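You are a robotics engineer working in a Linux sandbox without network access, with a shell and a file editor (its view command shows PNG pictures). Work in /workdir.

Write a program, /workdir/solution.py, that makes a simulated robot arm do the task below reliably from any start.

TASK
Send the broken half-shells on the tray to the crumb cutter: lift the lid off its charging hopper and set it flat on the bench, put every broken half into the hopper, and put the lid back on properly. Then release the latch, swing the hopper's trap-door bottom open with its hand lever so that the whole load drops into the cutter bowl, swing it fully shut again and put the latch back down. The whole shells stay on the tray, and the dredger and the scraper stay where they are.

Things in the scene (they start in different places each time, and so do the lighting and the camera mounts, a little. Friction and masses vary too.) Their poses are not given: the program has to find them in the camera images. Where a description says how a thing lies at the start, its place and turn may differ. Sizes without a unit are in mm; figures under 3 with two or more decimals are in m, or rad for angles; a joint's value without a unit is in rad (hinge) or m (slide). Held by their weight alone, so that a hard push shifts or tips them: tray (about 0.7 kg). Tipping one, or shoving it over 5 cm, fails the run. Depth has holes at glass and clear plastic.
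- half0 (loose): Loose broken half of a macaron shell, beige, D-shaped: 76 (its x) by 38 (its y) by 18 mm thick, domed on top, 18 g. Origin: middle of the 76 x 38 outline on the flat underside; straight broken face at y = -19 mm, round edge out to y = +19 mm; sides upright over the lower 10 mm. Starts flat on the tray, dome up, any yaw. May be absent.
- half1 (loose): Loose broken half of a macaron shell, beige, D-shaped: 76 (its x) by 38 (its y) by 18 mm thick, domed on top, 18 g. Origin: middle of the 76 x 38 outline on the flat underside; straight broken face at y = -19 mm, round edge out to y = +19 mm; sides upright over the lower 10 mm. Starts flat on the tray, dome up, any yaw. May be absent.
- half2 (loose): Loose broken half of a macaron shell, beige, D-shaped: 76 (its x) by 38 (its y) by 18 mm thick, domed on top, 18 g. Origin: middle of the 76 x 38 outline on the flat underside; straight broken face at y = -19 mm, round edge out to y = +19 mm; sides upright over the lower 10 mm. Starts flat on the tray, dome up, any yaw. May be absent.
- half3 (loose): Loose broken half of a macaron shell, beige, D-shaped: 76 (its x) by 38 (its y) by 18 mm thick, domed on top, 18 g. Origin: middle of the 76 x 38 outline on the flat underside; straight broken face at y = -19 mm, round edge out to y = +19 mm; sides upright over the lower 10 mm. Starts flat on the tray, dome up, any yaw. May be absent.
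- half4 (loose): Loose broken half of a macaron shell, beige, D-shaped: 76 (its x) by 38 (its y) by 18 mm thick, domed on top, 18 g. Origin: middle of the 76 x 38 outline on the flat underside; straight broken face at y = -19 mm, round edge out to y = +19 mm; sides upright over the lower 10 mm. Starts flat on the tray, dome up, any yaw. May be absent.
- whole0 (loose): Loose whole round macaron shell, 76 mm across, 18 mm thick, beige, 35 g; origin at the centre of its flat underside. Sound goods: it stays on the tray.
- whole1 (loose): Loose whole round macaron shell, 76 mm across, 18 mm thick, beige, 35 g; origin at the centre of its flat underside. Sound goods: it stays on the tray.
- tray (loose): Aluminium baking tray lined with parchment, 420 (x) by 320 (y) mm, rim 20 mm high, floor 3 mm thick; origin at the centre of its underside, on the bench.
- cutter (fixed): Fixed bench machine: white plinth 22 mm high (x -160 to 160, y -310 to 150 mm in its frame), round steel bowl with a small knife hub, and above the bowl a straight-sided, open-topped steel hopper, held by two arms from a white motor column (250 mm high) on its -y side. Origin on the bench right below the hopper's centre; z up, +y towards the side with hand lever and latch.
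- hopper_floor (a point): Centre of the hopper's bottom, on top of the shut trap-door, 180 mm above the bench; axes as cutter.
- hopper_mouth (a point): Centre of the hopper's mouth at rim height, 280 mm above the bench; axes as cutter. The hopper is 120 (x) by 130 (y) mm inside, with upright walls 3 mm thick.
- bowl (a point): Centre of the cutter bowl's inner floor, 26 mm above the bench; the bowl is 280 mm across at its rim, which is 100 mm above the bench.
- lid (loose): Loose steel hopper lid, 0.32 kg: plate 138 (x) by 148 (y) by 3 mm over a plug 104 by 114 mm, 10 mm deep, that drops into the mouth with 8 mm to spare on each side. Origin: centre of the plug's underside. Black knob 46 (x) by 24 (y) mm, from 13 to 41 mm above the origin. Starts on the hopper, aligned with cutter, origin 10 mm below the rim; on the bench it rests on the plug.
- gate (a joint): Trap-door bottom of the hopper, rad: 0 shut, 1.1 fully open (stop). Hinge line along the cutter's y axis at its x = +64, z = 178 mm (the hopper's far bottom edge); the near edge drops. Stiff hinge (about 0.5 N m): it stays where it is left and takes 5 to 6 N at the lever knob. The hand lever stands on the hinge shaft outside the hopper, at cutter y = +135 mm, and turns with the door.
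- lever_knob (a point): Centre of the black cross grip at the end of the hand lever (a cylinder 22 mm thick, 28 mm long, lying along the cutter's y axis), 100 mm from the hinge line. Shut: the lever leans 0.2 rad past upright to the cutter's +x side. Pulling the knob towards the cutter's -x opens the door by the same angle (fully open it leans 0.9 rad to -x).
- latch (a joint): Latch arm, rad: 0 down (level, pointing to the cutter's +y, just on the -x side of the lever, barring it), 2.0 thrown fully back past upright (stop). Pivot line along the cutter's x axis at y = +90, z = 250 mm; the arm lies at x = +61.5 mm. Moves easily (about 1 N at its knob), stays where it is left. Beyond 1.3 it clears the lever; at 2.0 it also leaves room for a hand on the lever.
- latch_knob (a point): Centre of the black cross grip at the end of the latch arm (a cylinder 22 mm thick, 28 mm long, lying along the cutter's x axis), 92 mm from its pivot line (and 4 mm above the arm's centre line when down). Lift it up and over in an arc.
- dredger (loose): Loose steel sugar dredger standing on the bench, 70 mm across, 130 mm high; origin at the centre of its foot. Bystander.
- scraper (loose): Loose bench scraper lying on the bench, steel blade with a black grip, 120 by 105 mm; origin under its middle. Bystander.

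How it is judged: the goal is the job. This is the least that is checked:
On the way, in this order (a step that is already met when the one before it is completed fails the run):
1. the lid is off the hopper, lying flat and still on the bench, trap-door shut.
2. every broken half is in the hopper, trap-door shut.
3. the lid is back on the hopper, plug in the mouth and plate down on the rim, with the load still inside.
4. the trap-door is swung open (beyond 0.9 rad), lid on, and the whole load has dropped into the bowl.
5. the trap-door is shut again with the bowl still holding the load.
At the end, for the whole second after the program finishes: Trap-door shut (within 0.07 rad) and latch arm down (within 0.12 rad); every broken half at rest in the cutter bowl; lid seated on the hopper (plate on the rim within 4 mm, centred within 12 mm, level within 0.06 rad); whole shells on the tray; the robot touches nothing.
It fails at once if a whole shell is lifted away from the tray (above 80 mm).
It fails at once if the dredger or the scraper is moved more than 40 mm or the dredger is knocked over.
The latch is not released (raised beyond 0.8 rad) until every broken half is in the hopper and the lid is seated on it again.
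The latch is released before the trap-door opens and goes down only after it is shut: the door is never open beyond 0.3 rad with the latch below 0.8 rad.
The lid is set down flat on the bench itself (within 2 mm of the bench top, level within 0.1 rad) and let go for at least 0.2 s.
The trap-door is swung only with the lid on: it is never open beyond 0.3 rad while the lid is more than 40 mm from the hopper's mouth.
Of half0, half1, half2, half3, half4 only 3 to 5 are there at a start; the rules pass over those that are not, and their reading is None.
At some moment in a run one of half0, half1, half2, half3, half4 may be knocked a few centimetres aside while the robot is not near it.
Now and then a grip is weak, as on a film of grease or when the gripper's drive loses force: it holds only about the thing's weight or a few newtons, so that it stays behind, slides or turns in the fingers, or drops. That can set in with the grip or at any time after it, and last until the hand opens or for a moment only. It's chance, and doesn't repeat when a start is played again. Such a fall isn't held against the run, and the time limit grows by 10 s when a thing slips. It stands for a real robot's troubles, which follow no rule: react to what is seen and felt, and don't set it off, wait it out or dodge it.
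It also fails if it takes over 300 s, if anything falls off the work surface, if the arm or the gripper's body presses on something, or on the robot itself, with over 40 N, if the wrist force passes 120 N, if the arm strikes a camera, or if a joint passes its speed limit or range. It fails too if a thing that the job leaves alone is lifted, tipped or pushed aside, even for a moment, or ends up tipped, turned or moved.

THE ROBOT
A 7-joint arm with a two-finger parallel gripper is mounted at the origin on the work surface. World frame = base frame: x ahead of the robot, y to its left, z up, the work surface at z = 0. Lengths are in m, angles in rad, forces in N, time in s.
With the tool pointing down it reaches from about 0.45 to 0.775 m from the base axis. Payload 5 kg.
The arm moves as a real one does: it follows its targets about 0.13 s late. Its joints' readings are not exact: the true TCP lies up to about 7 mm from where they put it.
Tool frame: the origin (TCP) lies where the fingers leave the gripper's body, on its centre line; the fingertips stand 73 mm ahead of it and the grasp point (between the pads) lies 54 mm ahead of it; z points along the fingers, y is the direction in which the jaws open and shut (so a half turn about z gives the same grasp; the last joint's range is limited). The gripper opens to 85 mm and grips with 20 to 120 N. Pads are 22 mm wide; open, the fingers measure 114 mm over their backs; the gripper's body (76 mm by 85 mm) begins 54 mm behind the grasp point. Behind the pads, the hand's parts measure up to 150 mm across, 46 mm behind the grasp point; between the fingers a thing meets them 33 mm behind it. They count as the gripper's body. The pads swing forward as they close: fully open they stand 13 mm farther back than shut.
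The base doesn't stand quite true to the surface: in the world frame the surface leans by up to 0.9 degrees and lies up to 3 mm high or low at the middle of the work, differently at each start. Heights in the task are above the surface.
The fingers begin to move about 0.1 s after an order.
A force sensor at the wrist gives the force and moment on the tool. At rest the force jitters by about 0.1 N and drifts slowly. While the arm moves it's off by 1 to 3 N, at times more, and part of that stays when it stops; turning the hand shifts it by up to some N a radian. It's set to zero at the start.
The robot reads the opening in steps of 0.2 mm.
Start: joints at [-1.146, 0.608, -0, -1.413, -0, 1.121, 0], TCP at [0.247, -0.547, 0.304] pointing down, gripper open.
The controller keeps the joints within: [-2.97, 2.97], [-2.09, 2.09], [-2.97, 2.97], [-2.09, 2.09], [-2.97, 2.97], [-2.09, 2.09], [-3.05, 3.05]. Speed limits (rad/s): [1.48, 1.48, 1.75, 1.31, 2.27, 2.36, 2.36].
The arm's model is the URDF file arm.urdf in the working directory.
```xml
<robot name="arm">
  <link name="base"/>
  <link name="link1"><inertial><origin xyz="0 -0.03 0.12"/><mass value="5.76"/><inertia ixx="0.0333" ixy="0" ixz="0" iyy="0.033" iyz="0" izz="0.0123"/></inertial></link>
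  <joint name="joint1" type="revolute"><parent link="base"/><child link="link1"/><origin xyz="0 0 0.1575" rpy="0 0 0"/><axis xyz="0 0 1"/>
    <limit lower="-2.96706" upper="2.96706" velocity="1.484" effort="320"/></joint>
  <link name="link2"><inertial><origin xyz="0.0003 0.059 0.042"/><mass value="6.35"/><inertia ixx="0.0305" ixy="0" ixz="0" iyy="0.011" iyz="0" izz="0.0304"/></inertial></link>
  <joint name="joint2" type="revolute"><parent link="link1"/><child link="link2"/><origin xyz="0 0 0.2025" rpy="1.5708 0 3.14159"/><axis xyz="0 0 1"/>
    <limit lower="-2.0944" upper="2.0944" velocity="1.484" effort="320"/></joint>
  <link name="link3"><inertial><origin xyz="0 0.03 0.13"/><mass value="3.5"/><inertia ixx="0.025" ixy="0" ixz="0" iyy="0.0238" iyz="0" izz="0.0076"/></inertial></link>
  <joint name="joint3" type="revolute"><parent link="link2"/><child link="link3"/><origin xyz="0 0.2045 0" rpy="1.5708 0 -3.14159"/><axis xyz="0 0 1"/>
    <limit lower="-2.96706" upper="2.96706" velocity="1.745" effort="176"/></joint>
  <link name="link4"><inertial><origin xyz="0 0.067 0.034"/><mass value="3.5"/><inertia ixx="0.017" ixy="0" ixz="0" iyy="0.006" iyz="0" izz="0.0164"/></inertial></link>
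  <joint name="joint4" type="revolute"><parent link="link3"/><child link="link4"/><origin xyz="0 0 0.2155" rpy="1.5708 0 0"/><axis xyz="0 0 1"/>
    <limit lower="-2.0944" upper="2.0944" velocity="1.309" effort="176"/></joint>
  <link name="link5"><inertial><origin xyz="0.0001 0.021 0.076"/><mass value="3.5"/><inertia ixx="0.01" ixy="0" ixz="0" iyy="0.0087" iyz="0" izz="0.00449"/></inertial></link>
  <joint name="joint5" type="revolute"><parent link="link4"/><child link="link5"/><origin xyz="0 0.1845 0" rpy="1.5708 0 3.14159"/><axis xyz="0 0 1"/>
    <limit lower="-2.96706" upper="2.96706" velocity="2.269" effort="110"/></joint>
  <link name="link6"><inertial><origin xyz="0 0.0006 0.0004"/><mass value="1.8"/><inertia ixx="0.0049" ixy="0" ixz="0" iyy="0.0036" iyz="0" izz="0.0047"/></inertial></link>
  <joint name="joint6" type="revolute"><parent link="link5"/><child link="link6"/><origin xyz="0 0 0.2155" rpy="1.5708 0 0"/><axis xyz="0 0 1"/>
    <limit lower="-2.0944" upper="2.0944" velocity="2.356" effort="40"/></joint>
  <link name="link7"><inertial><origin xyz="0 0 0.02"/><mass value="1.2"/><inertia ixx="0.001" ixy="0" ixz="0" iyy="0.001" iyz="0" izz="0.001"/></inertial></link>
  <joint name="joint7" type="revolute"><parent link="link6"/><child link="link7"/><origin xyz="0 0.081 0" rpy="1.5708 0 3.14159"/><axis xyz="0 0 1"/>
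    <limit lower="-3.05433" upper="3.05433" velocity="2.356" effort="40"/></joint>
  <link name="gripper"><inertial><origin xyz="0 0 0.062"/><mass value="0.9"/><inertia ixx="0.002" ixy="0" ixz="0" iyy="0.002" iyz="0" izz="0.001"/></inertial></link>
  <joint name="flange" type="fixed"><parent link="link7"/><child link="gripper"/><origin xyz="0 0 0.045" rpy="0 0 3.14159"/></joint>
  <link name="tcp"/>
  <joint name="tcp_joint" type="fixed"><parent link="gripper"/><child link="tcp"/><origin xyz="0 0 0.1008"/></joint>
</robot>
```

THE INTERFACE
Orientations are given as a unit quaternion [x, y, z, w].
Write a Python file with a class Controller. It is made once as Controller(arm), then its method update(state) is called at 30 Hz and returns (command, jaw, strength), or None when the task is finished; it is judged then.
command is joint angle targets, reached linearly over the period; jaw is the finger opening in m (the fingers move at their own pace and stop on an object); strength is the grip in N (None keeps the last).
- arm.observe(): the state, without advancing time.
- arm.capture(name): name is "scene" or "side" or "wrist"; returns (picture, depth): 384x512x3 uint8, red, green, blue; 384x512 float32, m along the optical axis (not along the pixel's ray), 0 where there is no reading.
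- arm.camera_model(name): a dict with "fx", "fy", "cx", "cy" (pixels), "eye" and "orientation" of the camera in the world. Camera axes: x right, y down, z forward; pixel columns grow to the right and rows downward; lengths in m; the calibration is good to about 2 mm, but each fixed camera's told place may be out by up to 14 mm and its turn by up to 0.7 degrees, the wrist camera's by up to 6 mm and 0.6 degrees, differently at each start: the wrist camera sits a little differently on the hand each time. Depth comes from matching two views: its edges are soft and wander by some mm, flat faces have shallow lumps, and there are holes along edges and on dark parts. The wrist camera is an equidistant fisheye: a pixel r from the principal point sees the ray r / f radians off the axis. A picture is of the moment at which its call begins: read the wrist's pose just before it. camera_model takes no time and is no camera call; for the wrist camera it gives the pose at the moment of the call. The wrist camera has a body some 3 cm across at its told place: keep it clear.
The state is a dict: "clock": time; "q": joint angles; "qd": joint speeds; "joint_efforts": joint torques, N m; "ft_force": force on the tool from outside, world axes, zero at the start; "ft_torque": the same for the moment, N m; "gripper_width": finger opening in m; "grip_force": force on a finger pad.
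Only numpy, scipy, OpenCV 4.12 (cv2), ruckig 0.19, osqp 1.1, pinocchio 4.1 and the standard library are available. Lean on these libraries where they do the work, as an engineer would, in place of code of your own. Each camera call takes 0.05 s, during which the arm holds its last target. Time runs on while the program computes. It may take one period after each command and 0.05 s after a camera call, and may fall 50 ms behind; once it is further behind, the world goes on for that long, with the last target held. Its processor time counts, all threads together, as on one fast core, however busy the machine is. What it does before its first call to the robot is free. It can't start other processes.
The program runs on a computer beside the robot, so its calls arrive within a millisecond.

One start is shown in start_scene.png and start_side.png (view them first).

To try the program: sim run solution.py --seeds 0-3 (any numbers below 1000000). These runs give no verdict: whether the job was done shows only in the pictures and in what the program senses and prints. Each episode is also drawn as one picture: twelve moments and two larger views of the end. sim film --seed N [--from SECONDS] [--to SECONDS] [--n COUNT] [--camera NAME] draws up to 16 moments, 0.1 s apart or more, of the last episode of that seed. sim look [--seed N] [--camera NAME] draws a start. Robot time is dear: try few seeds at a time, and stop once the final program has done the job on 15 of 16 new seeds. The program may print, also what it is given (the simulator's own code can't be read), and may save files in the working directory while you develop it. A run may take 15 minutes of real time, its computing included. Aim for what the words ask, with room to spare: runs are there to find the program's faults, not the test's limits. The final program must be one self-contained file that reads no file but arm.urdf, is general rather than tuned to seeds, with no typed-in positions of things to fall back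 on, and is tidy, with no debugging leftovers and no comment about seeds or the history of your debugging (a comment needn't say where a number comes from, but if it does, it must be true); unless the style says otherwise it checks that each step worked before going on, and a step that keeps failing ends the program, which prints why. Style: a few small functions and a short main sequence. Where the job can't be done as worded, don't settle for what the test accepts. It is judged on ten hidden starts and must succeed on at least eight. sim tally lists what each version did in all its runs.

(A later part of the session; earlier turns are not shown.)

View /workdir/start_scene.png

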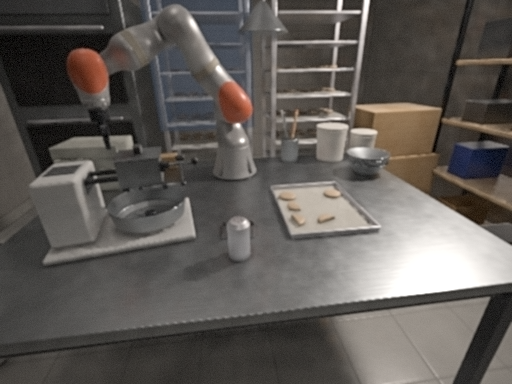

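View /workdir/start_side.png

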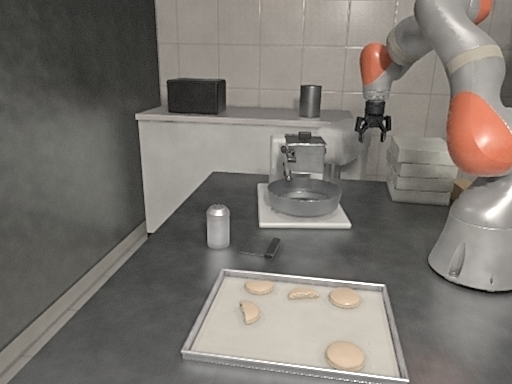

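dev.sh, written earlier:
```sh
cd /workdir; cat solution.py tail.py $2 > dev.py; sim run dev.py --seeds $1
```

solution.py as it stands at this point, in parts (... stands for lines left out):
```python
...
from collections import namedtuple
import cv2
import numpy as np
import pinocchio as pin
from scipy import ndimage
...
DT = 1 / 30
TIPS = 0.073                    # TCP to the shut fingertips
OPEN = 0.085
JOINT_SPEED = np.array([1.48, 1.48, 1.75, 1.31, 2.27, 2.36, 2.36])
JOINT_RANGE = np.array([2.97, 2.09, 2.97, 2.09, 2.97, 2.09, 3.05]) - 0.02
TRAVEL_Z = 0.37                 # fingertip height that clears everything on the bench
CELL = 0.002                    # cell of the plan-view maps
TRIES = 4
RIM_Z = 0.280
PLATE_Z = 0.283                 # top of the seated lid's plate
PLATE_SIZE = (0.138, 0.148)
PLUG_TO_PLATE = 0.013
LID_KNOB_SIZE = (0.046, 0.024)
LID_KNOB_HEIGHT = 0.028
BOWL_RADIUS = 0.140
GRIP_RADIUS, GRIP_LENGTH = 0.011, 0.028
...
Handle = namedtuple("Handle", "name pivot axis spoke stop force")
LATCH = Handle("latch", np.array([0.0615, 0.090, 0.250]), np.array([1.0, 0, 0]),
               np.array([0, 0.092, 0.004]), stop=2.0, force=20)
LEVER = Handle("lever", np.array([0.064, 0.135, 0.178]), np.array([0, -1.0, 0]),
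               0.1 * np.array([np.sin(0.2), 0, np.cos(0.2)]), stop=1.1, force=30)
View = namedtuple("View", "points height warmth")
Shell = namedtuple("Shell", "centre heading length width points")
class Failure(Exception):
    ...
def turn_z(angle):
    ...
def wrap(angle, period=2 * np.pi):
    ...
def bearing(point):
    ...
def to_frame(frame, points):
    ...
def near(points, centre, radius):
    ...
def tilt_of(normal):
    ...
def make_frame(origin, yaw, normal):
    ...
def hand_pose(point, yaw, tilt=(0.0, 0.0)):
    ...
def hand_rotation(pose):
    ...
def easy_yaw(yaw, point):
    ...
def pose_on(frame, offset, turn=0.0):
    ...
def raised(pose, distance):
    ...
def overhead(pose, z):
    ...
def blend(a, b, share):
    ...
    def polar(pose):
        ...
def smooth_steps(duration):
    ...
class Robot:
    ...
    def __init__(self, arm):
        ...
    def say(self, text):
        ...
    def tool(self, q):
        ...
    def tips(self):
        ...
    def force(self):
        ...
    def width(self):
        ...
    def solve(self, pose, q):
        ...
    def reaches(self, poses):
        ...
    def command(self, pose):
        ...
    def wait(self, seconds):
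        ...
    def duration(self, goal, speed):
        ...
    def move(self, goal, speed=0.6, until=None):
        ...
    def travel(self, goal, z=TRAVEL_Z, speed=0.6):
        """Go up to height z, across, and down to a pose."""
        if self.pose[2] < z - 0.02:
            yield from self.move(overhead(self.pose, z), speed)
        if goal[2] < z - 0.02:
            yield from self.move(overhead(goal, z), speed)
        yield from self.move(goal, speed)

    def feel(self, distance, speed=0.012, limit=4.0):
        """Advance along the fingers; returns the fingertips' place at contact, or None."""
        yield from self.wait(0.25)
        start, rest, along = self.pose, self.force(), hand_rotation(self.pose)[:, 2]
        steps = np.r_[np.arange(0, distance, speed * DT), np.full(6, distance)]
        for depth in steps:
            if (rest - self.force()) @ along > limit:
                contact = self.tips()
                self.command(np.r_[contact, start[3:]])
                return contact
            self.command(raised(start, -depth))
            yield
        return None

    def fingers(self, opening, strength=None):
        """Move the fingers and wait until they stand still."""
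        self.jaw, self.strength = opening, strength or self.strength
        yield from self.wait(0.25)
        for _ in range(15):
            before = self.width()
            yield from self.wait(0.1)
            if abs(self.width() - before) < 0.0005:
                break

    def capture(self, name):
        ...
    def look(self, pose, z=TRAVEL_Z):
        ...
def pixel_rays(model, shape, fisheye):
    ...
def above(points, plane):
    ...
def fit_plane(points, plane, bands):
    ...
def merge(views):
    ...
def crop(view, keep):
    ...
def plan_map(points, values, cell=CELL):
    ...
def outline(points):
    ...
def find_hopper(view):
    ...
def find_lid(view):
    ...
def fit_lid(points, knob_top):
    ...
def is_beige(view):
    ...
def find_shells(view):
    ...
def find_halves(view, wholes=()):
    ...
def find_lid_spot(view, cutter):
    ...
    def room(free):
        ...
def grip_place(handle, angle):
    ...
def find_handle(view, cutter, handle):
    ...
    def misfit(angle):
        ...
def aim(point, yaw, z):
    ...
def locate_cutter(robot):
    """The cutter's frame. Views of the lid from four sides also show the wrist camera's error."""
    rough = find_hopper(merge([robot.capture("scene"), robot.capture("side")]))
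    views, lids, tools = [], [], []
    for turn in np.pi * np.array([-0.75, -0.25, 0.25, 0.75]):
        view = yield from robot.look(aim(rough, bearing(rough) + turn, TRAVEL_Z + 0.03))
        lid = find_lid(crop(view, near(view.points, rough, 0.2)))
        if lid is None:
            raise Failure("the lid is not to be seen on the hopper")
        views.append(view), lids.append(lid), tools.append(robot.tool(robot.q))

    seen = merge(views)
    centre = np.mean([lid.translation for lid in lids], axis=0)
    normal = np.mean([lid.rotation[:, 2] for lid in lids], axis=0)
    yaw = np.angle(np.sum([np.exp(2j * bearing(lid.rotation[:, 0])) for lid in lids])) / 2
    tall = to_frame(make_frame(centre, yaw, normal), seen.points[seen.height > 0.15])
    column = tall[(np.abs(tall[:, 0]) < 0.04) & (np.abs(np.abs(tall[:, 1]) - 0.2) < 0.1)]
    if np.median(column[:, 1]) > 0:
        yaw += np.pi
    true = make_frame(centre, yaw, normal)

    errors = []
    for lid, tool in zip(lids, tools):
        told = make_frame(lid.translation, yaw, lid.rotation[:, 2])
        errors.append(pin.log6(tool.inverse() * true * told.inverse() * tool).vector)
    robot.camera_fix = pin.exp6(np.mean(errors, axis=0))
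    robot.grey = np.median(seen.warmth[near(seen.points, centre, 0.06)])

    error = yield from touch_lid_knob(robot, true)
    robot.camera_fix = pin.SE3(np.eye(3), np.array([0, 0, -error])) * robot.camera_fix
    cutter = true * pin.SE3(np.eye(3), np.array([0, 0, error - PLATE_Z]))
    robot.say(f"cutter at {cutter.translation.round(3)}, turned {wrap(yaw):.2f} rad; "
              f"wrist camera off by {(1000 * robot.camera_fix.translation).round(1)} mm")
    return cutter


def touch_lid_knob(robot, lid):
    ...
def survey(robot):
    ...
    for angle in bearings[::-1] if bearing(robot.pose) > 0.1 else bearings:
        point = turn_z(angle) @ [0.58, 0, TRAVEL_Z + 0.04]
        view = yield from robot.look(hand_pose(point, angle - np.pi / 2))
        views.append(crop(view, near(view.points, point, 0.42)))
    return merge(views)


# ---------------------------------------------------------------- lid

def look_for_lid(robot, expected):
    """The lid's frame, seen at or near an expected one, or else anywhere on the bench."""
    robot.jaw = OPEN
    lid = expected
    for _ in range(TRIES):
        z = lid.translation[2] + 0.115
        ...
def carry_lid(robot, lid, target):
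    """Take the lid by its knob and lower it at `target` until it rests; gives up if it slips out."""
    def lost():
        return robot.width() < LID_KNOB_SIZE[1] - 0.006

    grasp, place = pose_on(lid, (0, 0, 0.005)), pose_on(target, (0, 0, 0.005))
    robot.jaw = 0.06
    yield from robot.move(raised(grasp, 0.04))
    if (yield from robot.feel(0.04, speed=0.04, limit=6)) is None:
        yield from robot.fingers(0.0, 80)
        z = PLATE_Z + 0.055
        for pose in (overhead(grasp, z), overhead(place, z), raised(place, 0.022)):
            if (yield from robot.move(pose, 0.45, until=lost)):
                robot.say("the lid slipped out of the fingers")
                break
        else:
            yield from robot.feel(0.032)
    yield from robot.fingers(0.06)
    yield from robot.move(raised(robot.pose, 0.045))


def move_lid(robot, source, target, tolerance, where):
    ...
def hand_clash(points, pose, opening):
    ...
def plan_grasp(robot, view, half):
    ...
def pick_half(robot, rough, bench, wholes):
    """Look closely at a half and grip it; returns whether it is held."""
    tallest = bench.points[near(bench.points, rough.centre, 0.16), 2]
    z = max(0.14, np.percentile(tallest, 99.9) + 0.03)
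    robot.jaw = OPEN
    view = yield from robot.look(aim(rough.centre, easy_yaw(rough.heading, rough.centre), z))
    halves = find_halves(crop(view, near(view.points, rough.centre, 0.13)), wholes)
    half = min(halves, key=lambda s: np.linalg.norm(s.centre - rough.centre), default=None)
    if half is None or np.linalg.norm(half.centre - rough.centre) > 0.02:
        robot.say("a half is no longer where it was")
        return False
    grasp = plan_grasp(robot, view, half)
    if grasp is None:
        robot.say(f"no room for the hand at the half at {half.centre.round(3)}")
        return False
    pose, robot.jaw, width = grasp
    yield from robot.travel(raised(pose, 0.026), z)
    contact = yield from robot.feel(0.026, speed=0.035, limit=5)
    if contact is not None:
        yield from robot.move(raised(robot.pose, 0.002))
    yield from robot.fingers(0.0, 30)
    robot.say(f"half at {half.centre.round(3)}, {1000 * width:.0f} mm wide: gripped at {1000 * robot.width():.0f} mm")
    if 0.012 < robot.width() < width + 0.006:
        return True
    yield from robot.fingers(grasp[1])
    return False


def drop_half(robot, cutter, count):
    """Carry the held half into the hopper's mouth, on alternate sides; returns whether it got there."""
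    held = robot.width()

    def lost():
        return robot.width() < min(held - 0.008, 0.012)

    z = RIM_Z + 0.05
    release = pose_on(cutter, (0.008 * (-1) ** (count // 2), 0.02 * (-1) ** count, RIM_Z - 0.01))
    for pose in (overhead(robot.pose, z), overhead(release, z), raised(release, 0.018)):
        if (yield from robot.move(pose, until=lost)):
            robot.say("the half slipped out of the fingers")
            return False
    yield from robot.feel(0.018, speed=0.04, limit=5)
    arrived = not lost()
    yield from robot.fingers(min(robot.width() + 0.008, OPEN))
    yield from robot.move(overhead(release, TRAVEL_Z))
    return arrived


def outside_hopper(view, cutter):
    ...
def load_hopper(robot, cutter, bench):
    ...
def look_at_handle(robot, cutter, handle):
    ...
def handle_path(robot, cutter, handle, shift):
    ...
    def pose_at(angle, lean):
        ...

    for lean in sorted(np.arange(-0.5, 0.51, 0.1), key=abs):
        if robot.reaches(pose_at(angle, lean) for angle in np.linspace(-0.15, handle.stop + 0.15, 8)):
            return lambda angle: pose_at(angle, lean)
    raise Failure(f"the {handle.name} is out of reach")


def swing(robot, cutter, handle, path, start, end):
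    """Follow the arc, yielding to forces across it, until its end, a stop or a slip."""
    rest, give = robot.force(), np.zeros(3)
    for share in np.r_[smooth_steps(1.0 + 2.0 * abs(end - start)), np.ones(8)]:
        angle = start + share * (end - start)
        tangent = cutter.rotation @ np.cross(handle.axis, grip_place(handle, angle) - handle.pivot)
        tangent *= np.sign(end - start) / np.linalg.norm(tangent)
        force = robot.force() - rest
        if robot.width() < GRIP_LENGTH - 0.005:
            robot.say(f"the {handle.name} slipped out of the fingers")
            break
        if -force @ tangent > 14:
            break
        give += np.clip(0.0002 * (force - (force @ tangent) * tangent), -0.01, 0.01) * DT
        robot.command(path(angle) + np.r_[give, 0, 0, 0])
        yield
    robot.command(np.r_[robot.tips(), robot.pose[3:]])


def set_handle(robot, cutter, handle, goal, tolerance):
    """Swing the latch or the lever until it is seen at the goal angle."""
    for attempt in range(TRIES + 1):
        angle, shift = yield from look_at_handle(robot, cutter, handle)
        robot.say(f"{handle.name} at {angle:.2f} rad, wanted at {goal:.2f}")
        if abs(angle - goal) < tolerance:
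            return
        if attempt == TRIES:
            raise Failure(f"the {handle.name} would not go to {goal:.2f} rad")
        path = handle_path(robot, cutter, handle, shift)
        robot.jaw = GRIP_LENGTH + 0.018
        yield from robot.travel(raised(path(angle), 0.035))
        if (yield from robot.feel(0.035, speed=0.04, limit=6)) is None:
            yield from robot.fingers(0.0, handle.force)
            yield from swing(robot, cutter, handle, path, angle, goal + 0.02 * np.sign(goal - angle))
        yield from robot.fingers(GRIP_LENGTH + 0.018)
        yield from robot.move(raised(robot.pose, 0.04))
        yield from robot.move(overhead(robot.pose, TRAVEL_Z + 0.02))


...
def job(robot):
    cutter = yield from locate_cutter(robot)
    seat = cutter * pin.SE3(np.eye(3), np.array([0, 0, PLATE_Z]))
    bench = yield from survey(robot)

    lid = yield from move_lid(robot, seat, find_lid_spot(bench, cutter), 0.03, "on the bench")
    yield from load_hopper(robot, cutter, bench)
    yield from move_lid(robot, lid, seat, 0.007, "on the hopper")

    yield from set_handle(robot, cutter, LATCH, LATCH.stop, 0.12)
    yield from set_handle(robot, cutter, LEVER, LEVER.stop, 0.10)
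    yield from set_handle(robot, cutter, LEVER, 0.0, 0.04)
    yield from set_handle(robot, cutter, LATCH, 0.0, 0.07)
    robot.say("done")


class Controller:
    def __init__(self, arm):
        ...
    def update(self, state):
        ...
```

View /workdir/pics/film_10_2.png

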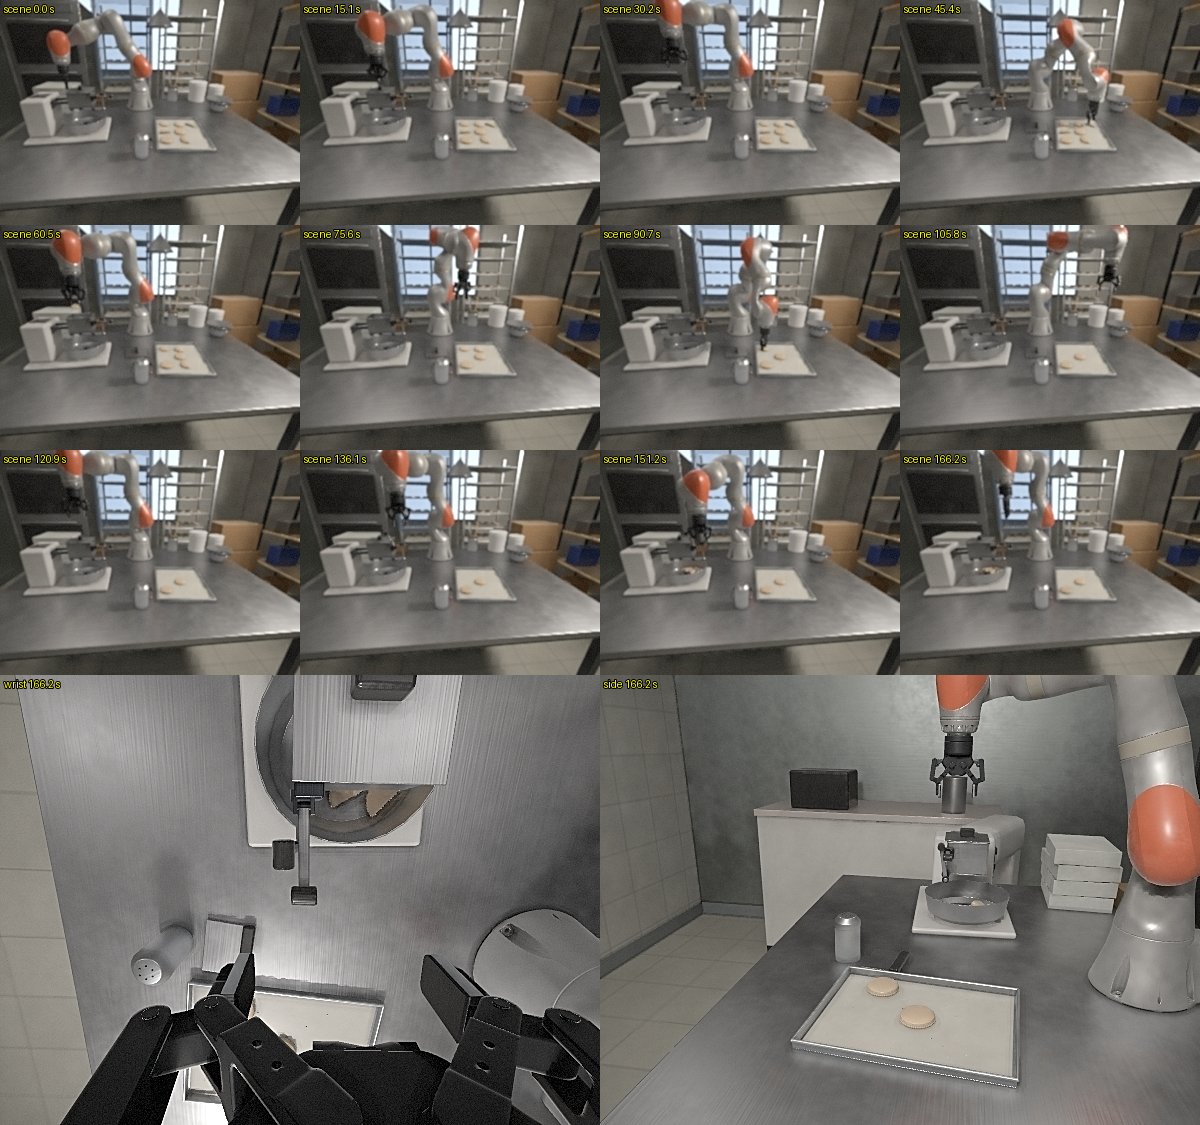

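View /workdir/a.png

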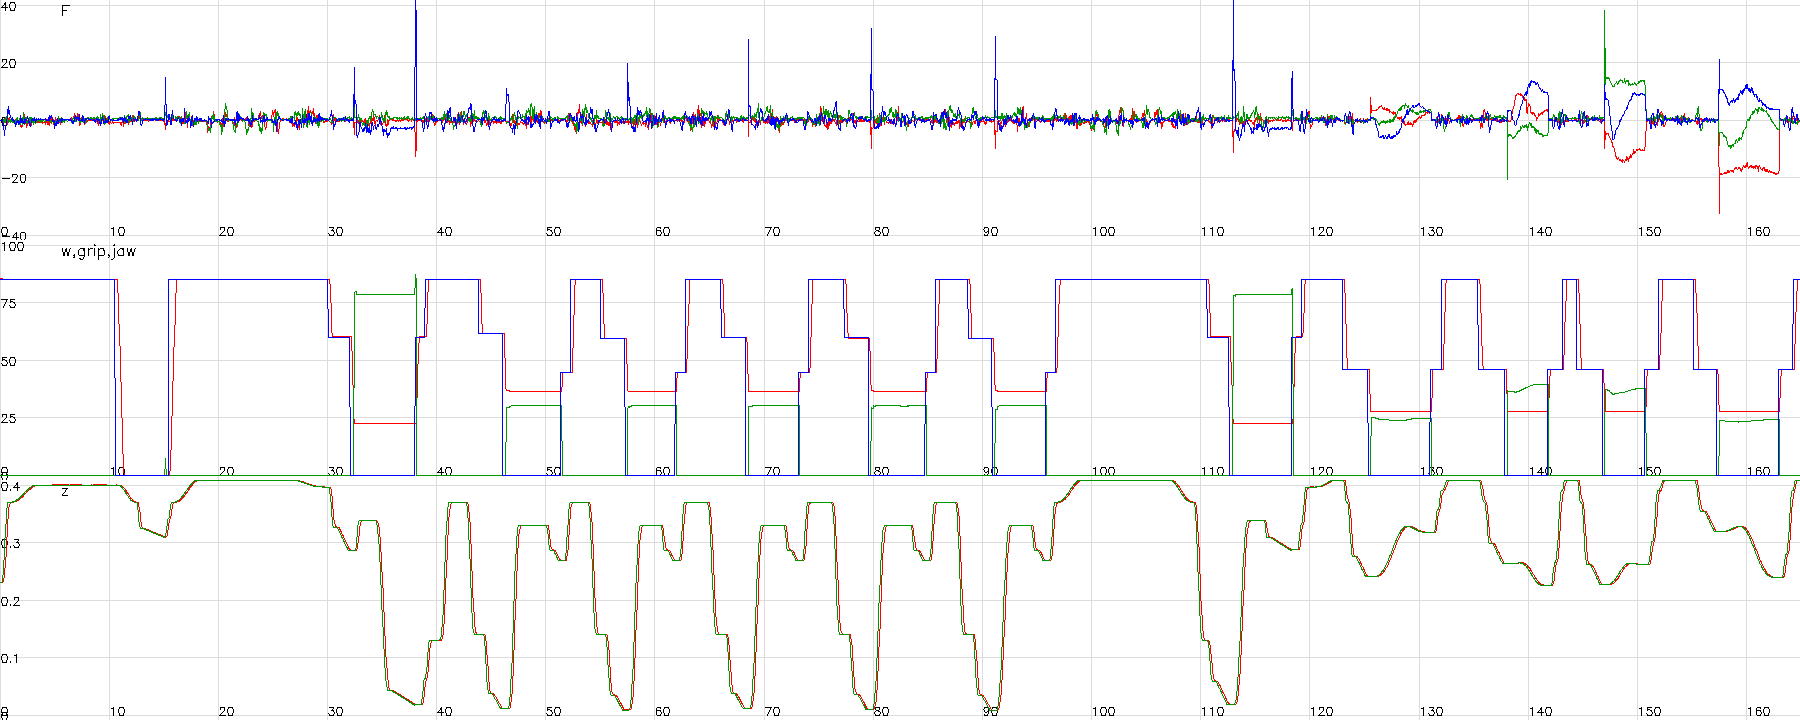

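```bash
cd /workdir; python3 - <<'E'
import pickle,numpy as np
np.set_printoptions(precision=1,suppress=True,linewidth=150)
caps,L=pickle.load(open('d/r47179.pkl','rb'))
for a,b in((14.9,15.6),(37.7,38.4),(79.3,80.1),(112.7,113.4),(156.6,157.3)):
    M=L[(L[:,0]>a)&(L[:,0]<b)];print(np.c_[M[:,0],M[:,[3,6]]*1000,M[:,7:10],M[:,10]*1000,M[:,11]])
E
```

```bash
cd /workdir; sim film --seed 2 --from 137 --to 152 --n 16 --camera side
```

```text
[[ 14.9 311.  309.8  -0.3   0.6  -0.1   0.    0. ]
 [ 15.  310.8 309.5  -0.5   0.3   0.3   0.    0. ]
 [ 15.  310.5 309.2  -0.3   0.6   0.2   0.    0. ]
 [ 15.  310.2 309.   -0.2   0.2   0.3   0.    0. ]
 [ 15.1 310.  308.7  -0.3   0.6   0.5   0.    0. ]
 [ 15.1 309.7 308.4  -0.7   1.1   0.3   0.    0. ]
 [ 15.1 309.5 309.8  -2.1   1.8  10.4   0.    4.9]
 [ 15.2 309.5 311.4  -3.2   2.8  14.7   0.    7.3]
 [ 15.2 309.5 314.7  -2.7   2.8  12.    0.    6. ]
 [ 15.2 309.7 319.7   0.1   0.3  -0.7   0.    0. ]
 [ 15.3 310.3 325.6  -0.7   0.6  -1.8   0.    0. ]
 [ 15.3 311.8 331.4  -0.5   0.8  -1.7   0.    0. ]
 [ 15.3 314.5 336.4  -0.6   1.3  -1.1   0.    0. ]
 [ 15.4 318.3 339.8  -0.7   1.7  -0.7   0.    0. ]
 [ 15.4 322.7 341.4  -0.3   0.3   0.1   0.    0. ]
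 [ 15.4 327.4 341.6  -0.2   0.5   1.1   0.    0. ]
 [ 15.5 331.7 342.   -0.5   0.2   2.1   0.    0. ]
 [ 15.5 335.1 343.8  -0.6   0.9   1.9   0.    0. ]
 [ 15.5 337.6 347.6  -0.4   0.2   0.7   0.    0. ]
 [ 15.6 339.4 352.9  -0.4   0.8   0.7   0.    0. ]]
[[ 37.7  22.2  20.3  -0.4   0.5  -3.3  22.5  78.6]
 [ 37.8  21.8  19.9   0.2   0.5  -3.1  22.5  78.6]
 [ 37.8  21.4  19.5   0.3   0.7  -2.7  22.5  78.6]
 [ 37.8  21.   19.1   0.4   0.6  -3.   22.5  78.6]
 [ 37.9  20.6  18.7  -0.    0.2  -2.7  22.5  78.6]
 [ 37.9  20.2  18.3  -0.3   0.2  -2.4  22.5  78.6]
 [ 37.9  19.8  17.9  -0.3   0.1  -2.5  22.5  78.6]
 [ 38.   19.4  17.5  -0.1   0.6  -2.1  22.5  78.6]
 [ 38.   19.   17.1  -1.   -0.1   0.9  22.5  79.1]
 [ 38.   18.7  18.7  -7.6  -0.2  35.9  22.5  83.5]
 [ 38.1  18.6  18.7 -12.8   0.6  62.4  22.5  87.2]
 [ 38.1  18.6  18.7 -12.6   0.5  56.7  22.5  87. ]
 [ 38.1  18.7  18.7  -8.7   0.2  35.1  22.5  84.1]
 [ 38.2  18.6  18.7   0.6   0.6   0.1  26.    0. ]
 [ 38.2  18.6  18.7  -0.1   0.6  -0.   30.9   0. ]
 [ 38.2  18.6  18.7  -0.3   0.4   0.4  35.8   0. ]
 [ 38.3  18.6  18.7  -0.1   0.3   0.1  40.7   0. ]
 [ 38.3  18.6  18.7  -0.4   0.5   0.1  45.8   0. ]
 [ 38.3  18.7  18.7  -0.1   0.4   0.1  50.7   0. ]
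 [ 38.4  18.7  18.7  -0.    0.6   0.2  55.6   0. ]
 [ 38.4  18.7  18.7  -0.2   0.6   0.1  59.3   0. ]]
[[79.3 15.6 10.  -0.   0.6  1.  59.5  0. ]
 [79.4 14.4  9.6 -0.3  0.7  0.  59.5  0. ]
 [79.4 13.2  9.6 -0.3  0.5  0.3 59.5  0. ]
 [79.4 12.1  9.6 -0.4  1.3 -0.6 59.5  0. ]
 [79.5 11.3  9.6 -0.5  1.4 -0.3 59.5  0. ]
 [79.5 10.6  9.6 -0.4  1.  -0.5 59.5  0. ]
 [79.5 10.2  9.6 -0.4  1.  -0.1 59.5  0. ]
 [79.6 10.   9.6 -0.4  1.   0.2 59.5  0. ]
 [79.6  9.8  9.6 -0.4  1.   0.1 59.5  0. ]
 [79.6  9.8  9.6 -0.7  0.9  0.1 59.5  0. ]
 [79.7  9.7  9.6 -0.4  1.  -0.  59.5  0. ]
 [79.7  9.7  9.6 -0.3  1.  -0.1 56.1  0. ]
 [79.7  9.7  9.6 -0.4  1.1 -0.2 51.4  0. ]
 [79.8  9.6  9.6 -0.6  1.   0.  46.6  0. ]
 [79.8  9.6  9.6 -0.3  0.8  0.1 41.4  0. ]
 [79.8  9.6  9.6 -9.8  3.4 31.9 36.8 29.3]
 [79.9  9.8  9.6 -2.7  0.2 10.7 36.8 28.9]
 [79.9  9.8  9.6 -2.9  0.8 10.4 36.8 28.9]
 [79.9  9.8  9.7 -2.9  0.9 10.5 36.8 29. ]
 [80.   9.8 10.1 -2.9  0.9 10.2 36.8 29. ]
 [80.   9.8 11.3 -2.7  0.8  9.8 36.8 28.9]
 [80.   9.9 13.3 -2.2  1.2  6.5 36.5 29.2]
 [80.1 10.  16.5 -0.1  0.7 -1.1 36.5 30. ]
 [80.1 10.5 21.  -0.   1.2 -1.7 36.5 30. ]]
[[112.7  18.9  18.8  -0.1   0.5  -0.2  56.3   0. ]
 [112.8  18.8  18.8  -0.1   0.6  -0.1  51.7   0. ]
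 [112.8  18.8  18.8  -0.2   0.6  -0.2  46.8   0. ]
 [112.8  18.8  18.8  -0.2   0.7  -0.1  41.9   0. ]
 [112.9  18.8  18.8  -0.1   0.6   0.1  36.8   0. ]
 [112.9  18.8  18.8  -0.3   0.6  -0.   31.8   0. ]
 [112.9  18.8  18.8  -0.3   0.7  -0.1  26.7   0. ]
 [113.   18.9  18.8 -11.2   1.2  48.4  22.5  77.2]
 [113.   19.   18.8  -3.9   0.7  17.4  22.5  78. ]
 [113.   19.   18.8  -3.9   0.9  17.5  22.5  78. ]
 [113.1  19.   18.8  -3.9   0.7  17.4  22.5  78. ]
 [113.1  19.   19.2  -3.9   0.9  17.5  22.5  78. ]
 [113.1  19.   20.   -3.7   0.8  16.6  22.5  78. ]
 [113.2  19.   21.5  -2.8   0.8  11.1  22.5  77.8]
 [113.2  19.1  23.9  -0.1   0.5  -3.5  22.5  78.4]
 [113.2  19.4  27.3  -0.4   0.8  -3.5  22.5  78.4]
 [113.3  20.2  31.7  -0.1   0.5  -4.2  22.5  78.4]
 [113.3  21.5  37.3   0.2   1.2  -4.7  22.5  78.4]
 [113.3  23.5  44.    0.5   1.8  -4.7  22.5  78.4]
 [113.4  26.4  51.8   0.1   1.7  -5.3  22.5  78.4]]
[[156.6 342.  335.6   0.1  -0.3   0.3  46.1   0. ]
 [156.7 340.7 334.3  -0.1   0.3  -0.1  46.1   0. ]
 [156.7 339.3 332.9  -0.1   0.1  -1.   46.1   0. ]
 [156.7 338.  331.6  -0.1  -0.   -0.3  46.1   0. ]
 [156.8 336.7 330.3  -0.    0.1  -0.   46.1   0. ]
 [156.8 335.3 328.9   0.7   0.2  -0.1  46.1   0. ]
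 [156.8 334.  327.6  -0.3   0.4   0.5  46.1   0. ]
 [156.9 332.7 326.3   0.   -0.    0.2  46.1   0. ]
 [156.9 331.3 324.9  -0.4  -0.5   0.1  46.1   0. ]
 [156.9 330.  323.6  -0.1  -0.2   0.4  46.1   0. ]
 [157.  328.7 322.3  -0.6  -0.6  -0.   46.1   0. ]
 [157.  327.3 320.9  -0.4   0.    0.1  46.1   0. ]
 [157.  326.  319.6  -0.4  -0.3   0.   46.1   0. ]
 [157.1 324.7 319.3  -1.   -0.4  -0.5  46.1   0. ]
 [157.1 323.3 319.3  -0.4  -0.1  -0.9  46.1   0. ]
 [157.1 322.1 319.3  -0.2  -0.   -0.9  46.1   0. ]
 [157.2 321.1 319.3   0.1   0.   -0.9  46.1   0. ]
 [157.2 320.4 319.3  -0.3  -0.   -0.7  46.1   0. ]
 [157.2 319.9 319.3  -0.1   0.3  -0.3  46.1   0. ]
 [157.3 319.7 319.3   0.    0.3  -0.3  46.1   0. ]]
```

```text
picture: /workdir/pics/part_0_2.png
```

View /workdir/pics/part_0_2.png

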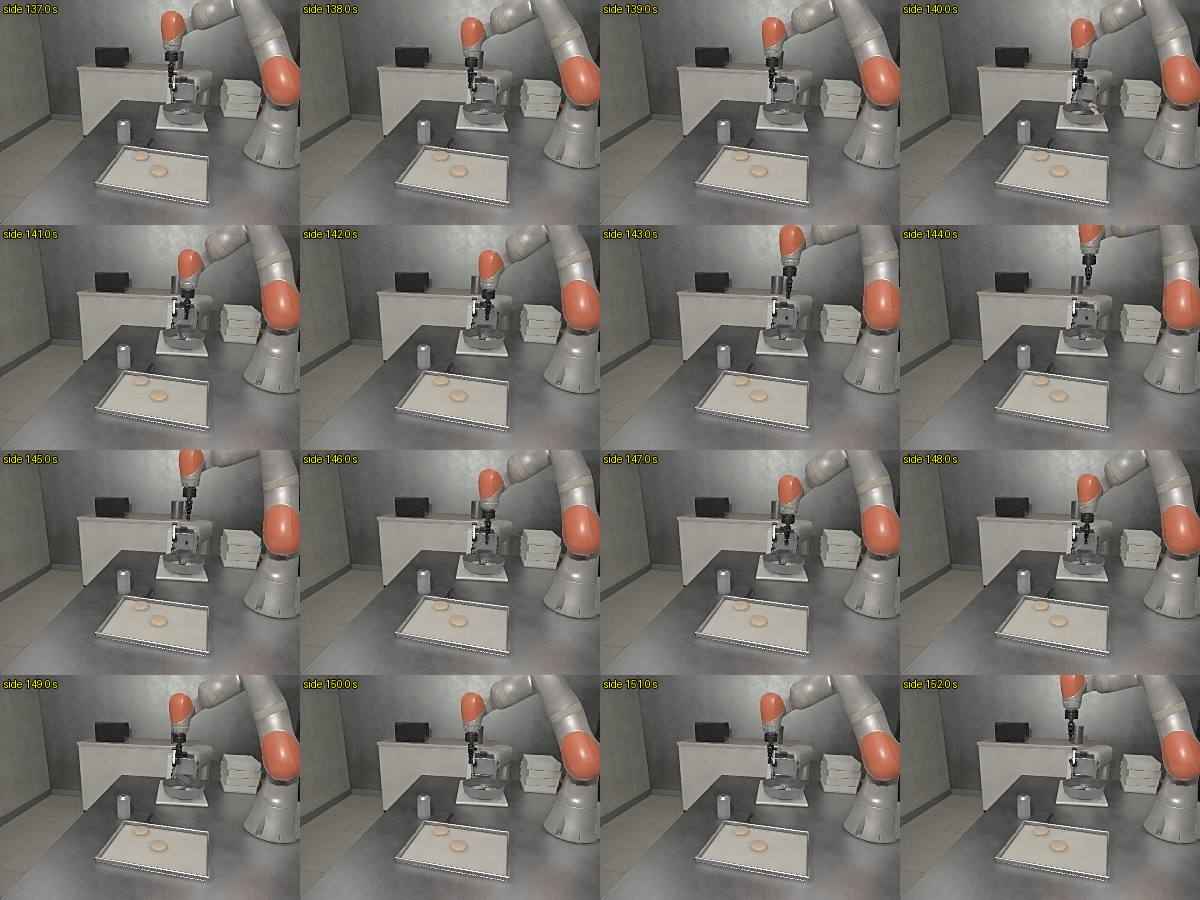

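```bash
cd /workdir; python3 - <<'E'
s=open('solution.py').read()
def rep(a,b):
    global s
    assert s.count(a)==1,(a,s.count(a)); s=s.replace(a,b)
rep('''    def feel(self, distance, speed=0.012, limit=4.0):
        """Advance along the fingers; returns the fingertips' place at contact, or None."""''',
'''    def feel(self, distance, speed=0.02, limit=4.0):
        """Advance along the fingers; on contact, ease off and return the fingertips' place."""''')
rep('''                self.command(np.r_[contact, start[3:]])
''','''                self.command(raised(np.r_[contact, start[3:]], 0.1 * speed))
''')
rep('''    def fingers(self, opening, strength=None):
        """Move the fingers and wait until they stand still."""
        self.jaw, self.strength = opening, strength or self.strength
''','''    def grip(self, width, strength):
        """Close gently on a thing of about this width."""
        self.strength = strength
        for self.jaw in np.arange(self.width(), width - 0.005, -0.05 * DT):
            yield
        yield from self.fingers(0.0)

    def fingers(self, opening):
        """Move the fingers and wait until they stand still."""
        self.jaw = opening
''')
rep('''    yield from robot.move(raised(grasp, 0.04))
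    if (yield from robot.feel(0.04, speed=0.04, limit=6)) is None:
        yield from robot.fingers(0.0, 80)
''','''    yield from robot.move(raised(grasp, 0.03))
    if (yield from robot.feel(0.03)) is None:
        yield from robot.grip(LID_KNOB_SIZE[1], 70)
''')
rep('''            yield from robot.feel(0.032)
''','''            if (yield from robot.feel(0.017, speed=0.012)) is None:
                yield from robot.feel(0.013, speed=0.006)
''')
rep('''    yield from robot.travel(raised(pose, 0.026), z)
    contact = yield from robot.feel(0.026, speed=0.035, limit=5)
    if contact is not None:
        yield from robot.move(raised(robot.pose, 0.002))
    yield from robot.fingers(0.0, 30)
''','''    yield from robot.travel(raised(pose, 0.022), z)
    yield from robot.feel(0.022)
    yield from robot.grip(width, 30)
''')
rep("z = RIM_Z + 0.05\n","z = RIM_Z + 0.06\n")
rep("robot.feel(0.018, speed=0.04, limit=5)","robot.feel(0.018, speed=0.025)")
rep('''def swing(robot, cutter, handle, path, start, end):
    """Follow the arc, yielding to forces across it, until its end, a stop or a slip."""
    rest, give = robot.force(), np.zeros(3)
''','''def swing(robot, cutter, handle, path, start, end):
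    """Grip, then follow the arc, yielding to forces across it, until its end, a stop or a slip."""
    rest, give = robot.force(), np.zeros(3)
    yield from robot.grip(GRIP_LENGTH, handle.force)
''')
rep('''        yield from robot.travel(raised(path(angle), 0.035))
        if (yield from robot.feel(0.035, speed=0.04, limit=6)) is None:
            yield from robot.fingers(0.0, handle.force)
''','''        yield from robot.travel(raised(path(angle), 0.028))
        if (yield from robot.feel(0.028)) is None:
''')
rep("give += np.clip(0.0002 * (force - (force @ tangent) * tangent), -0.01, 0.01) * DT","give += 0.00015 * (force - (force @ tangent) * tangent) * DT")
rep('''# ---------------------------------------------------------------- lid
''','''def look_into_bowl(robot, cutter):
    """What lies under the hopper, seen from the three open sides."""
    robot.jaw = OPEN
    views = []
    for x, y, turn in ((0.2, 0.06, -np.pi / 2), (-0.06, 0.2, 0), (-0.2, 0.06, -np.pi / 2)):
        pose = hand_pose(cutter.act(np.array([x, y, 0])), bearing(cutter.rotation[:, 0]) + turn)
        views.append((yield from robot.look(overhead(pose, TRAVEL_Z))))
    view = merge(views)
    return crop(view, near(view.points, cutter.translation, BOWL_RADIUS) & (view.height < 0.17))


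# ---------------------------------------------------------------- lid
''')
rep('''    yield from set_handle(robot, cutter, LEVER, 0.0, 0.04)
''','''    robot.capture("side")
    yield from look_into_bowl(robot, cutter)
    yield from set_handle(robot, cutter, LEVER, 0.0, 0.04)
    yield from look_into_bowl(robot, cutter)
''')
rep('''    yield from move_lid(robot, lid, seat''','''    yield from robot.look(aim(cutter.translation, pose_on(cutter, (0, 0, 0))[3], TRAVEL_Z))
    yield from move_lid(robot, lid, seat''')
open('solution.py','w').write(s)
E
time bash dev.sh 3-6
```

```text
seed 3: stopped at 194.07 s: the program stopped with an error, or used up its computing time (194.07 s, 0.56 s of it while the program computed)
  peaks (forces smoothed over 0.04 s; joint_speed as a share of its limit): {'wrist_N': 22.89, 'joint_speed': 0.69}
  printed:
    Traceback (most recent call last):
      File "/workdir/dev.py", line 810, in update
        _pk.dump((s.a.caps,np.array(s.log)),open(f'/workdir/d/r{tag}.pkl','wb'))
        ~~~~~~~~^^^^^^^^^^^^^^^^^^^^^^^^^^^^^^^^^^^^^^^^^^^^^^^^^^^^^^^^^^^^^^^^
    OSError: [Errno 27] File too large
      15.5 s  cutter at [ 0.424 -0.391 -0.003], turned 0.11 rad; wrist camera off by [ 0.3 -1.1  3.6] mm
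      43.9 s  lid on the bench: off by [-0.5  0.6  1. ] mm, tilted 0.015 rad
      43.9 s  3 halves and 2 whole shells
      50.7 s  half at [0.45  0.125], 39 mm wide: gripped at 37 mm
      60.3 s  a half is no longer where it was
      68.7 s  half at [0.672 0.138], 41 mm wide: gripped at 37 mm
      84.6 s  2 of 3 halves put in the hopper, 1 seen outside it
      91.3 s  half at [0.641 0.079], 42 mm wide: gripped at 37 mm
     107.8 s  3 of 3 halves put in the hopper, 0 seen outside it
     130.1 s  lid on the hopper: off by [-0.5 -0.1  0.1] mm, tilted 0.000 rad
     132.8 s  latch at -0.01 rad, wanted at 2.00
     143.8 s  latch at 1.99 rad, wanted at 2.00
     146.2 s  lever at -0.02 rad, wanted at 1.10
     155.5 s  lever at 1.09 rad, wanted at 1.10
     164.8 s  lever at 1.09 rad, wanted at 0.00
     174.1 s  lever at 0.02 rad, wanted at 0.00
     183.1 s  latch at 1.99 rad, wanted at 0.00
     194.0 s  latch at 0.01 rad, wanted at 0.00
     194.0 s  done
    tag 78707
seed 4: ran (194.28 s, 0.33 s of it while the program computed)
  peaks (forces smoothed over 0.04 s; joint_speed as a share of its limit): {'wrist_N': 24.39, 'joint_speed': 0.69}
  printed:
      15.0 s  cutter at [ 0.466 -0.204  0.008], turned 0.12 rad; wrist camera off by [-0.9 -0.6 -2.5] mm
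      40.5 s  lid on the bench: off by [-0.7 -0.1 -0. ] mm, tilted 0.008 rad
      40.5 s  5 halves and 2 whole shells
      49.2 s  half at [0.425 0.206], 43 mm wide: gripped at 37 mm
      61.2 s  half at [0.631 0.191], 43 mm wide: gripped at 37 mm
      73.3 s  half at [0.439 0.319], 40 mm wide: gripped at 37 mm
      85.0 s  half at [0.541 0.308], 40 mm wide: gripped at 37 mm
      96.7 s  half at [0.643 0.292], 42 mm wide: gripped at 37 mm
     112.6 s  5 of 5 halves put in the hopper, 0 seen outside it
     130.5 s  lid on the hopper: off by [0.9 0.5 0.2] mm, tilted 0.000 rad
     133.2 s  latch at 0.00 rad, wanted at 2.00
     144.2 s  latch at 1.96 rad, wanted at 2.00
     146.5 s  lever at -0.02 rad, wanted at 1.10
     155.8 s  lever at 1.09 rad, wanted at 1.10
     164.6 s  lever at 1.09 rad, wanted at 0.00
     173.9 s  lever at 0.01 rad, wanted at 0.00
     182.4 s  latch at 1.96 rad, wanted at 0.00
     192.9 s  latch at 0.03 rad, wanted at 0.00
     192.9 s  done
    tag 29477
seed 5: ran (172.82 s, 0.37 s of it while the program computed)
  peaks (forces smoothed over 0.04 s; joint_speed as a share of its limit): {'wrist_N': 15.47, 'joint_speed': 0.69}
  printed:
      15.5 s  cutter at [ 0.577 -0.259 -0.001], turned -0.09 rad; wrist camera off by [-3.4 -1.8 -0.2] mm
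      40.8 s  lid on the bench: off by [-0.2 -0.  -0.1] mm, tilted 0.005 rad
      40.8 s  3 halves and 2 whole shells
      47.9 s  half at [0.486 0.235], 42 mm wide: gripped at 37 mm
      59.5 s  half at [0.498 0.333], 40 mm wide: gripped at 37 mm
      71.6 s  half at [0.382 0.235], 40 mm wide: gripped at 37 mm
      86.8 s  3 of 3 halves put in the hopper, 0 seen outside it
     104.7 s  lid on the hopper: off by [0.2 0.2 0.2] mm, tilted 0.001 rad
     107.3 s  latch at -0.01 rad, wanted at 2.00
     118.3 s  latch at 1.99 rad, wanted at 2.00
     120.6 s  lever at -0.02 rad, wanted at 1.10
     130.2 s  lever at 1.09 rad, wanted at 1.10
     140.2 s  lever at 1.09 rad, wanted at 0.00
     149.9 s  lever at 0.01 rad, wanted at 0.00
     160.5 s  latch at 2.00 rad, wanted at 0.00
     171.5 s  latch at 0.00 rad, wanted at 0.00
     171.5 s  done
    tag 22749
seed 6: ran (171.97 s, 0.41 s of it while the program computed)
  peaks (forces smoothed over 0.04 s; joint_speed as a share of its limit): {'wrist_N': 26.07, 'joint_speed': 0.69}
  printed:
      16.2 s  cutter at [ 0.449 -0.221  0.007], turned -0.01 rad; wrist camera off by [ 0.5 -2.5  6.9] mm
      41.5 s  lid on the bench: off by [-0.2 -0.4 -0.5] mm, tilted 0.008 rad
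      41.5 s  4 halves and 2 whole shells
      50.4 s  half at [0.516 0.213], 40 mm wide: gripped at 37 mm
      62.8 s  half at [0.629 0.223], 40 mm wide: gripped at 37 mm
      74.5 s  half at [0.541 0.151], 42 mm wide: gripped at 37 mm
      81.4 s  a half is no longer where it was
      91.2 s  3 of 4 halves put in the hopper, 0 seen outside it
     108.5 s  lid on the hopper: off by [ 0.2 -0.   0.2] mm, tilted 0.000 rad
     111.2 s  latch at -0.01 rad, wanted at 2.00
     122.1 s  latch at 1.99 rad, wanted at 2.00
     124.5 s  lever at -0.03 rad, wanted at 1.10
     133.4 s  lever at 1.09 rad, wanted at 1.10
     142.1 s  lever at 1.09 rad, wanted at 0.00
     151.4 s  lever at 0.01 rad, wanted at 0.00
     160.0 s  latch at 1.98 rad, wanted at 0.00
     170.6 s  latch at 0.02 rad, wanted at 0.00
     170.6 s  done
    tag 57998
seed 3 drawn, picture: /workdir/pics/film_14_3.png
seed 4 drawn, picture: /workdir/pics/film_14_4.png
seed 5 drawn, picture: /workdir/pics/film_14_5.png
seed 6 drawn, picture: /workdir/pics/film_14_6.png
4 run

real	5m59.718s
user	0m0.053s
sys	0m0.009s
```

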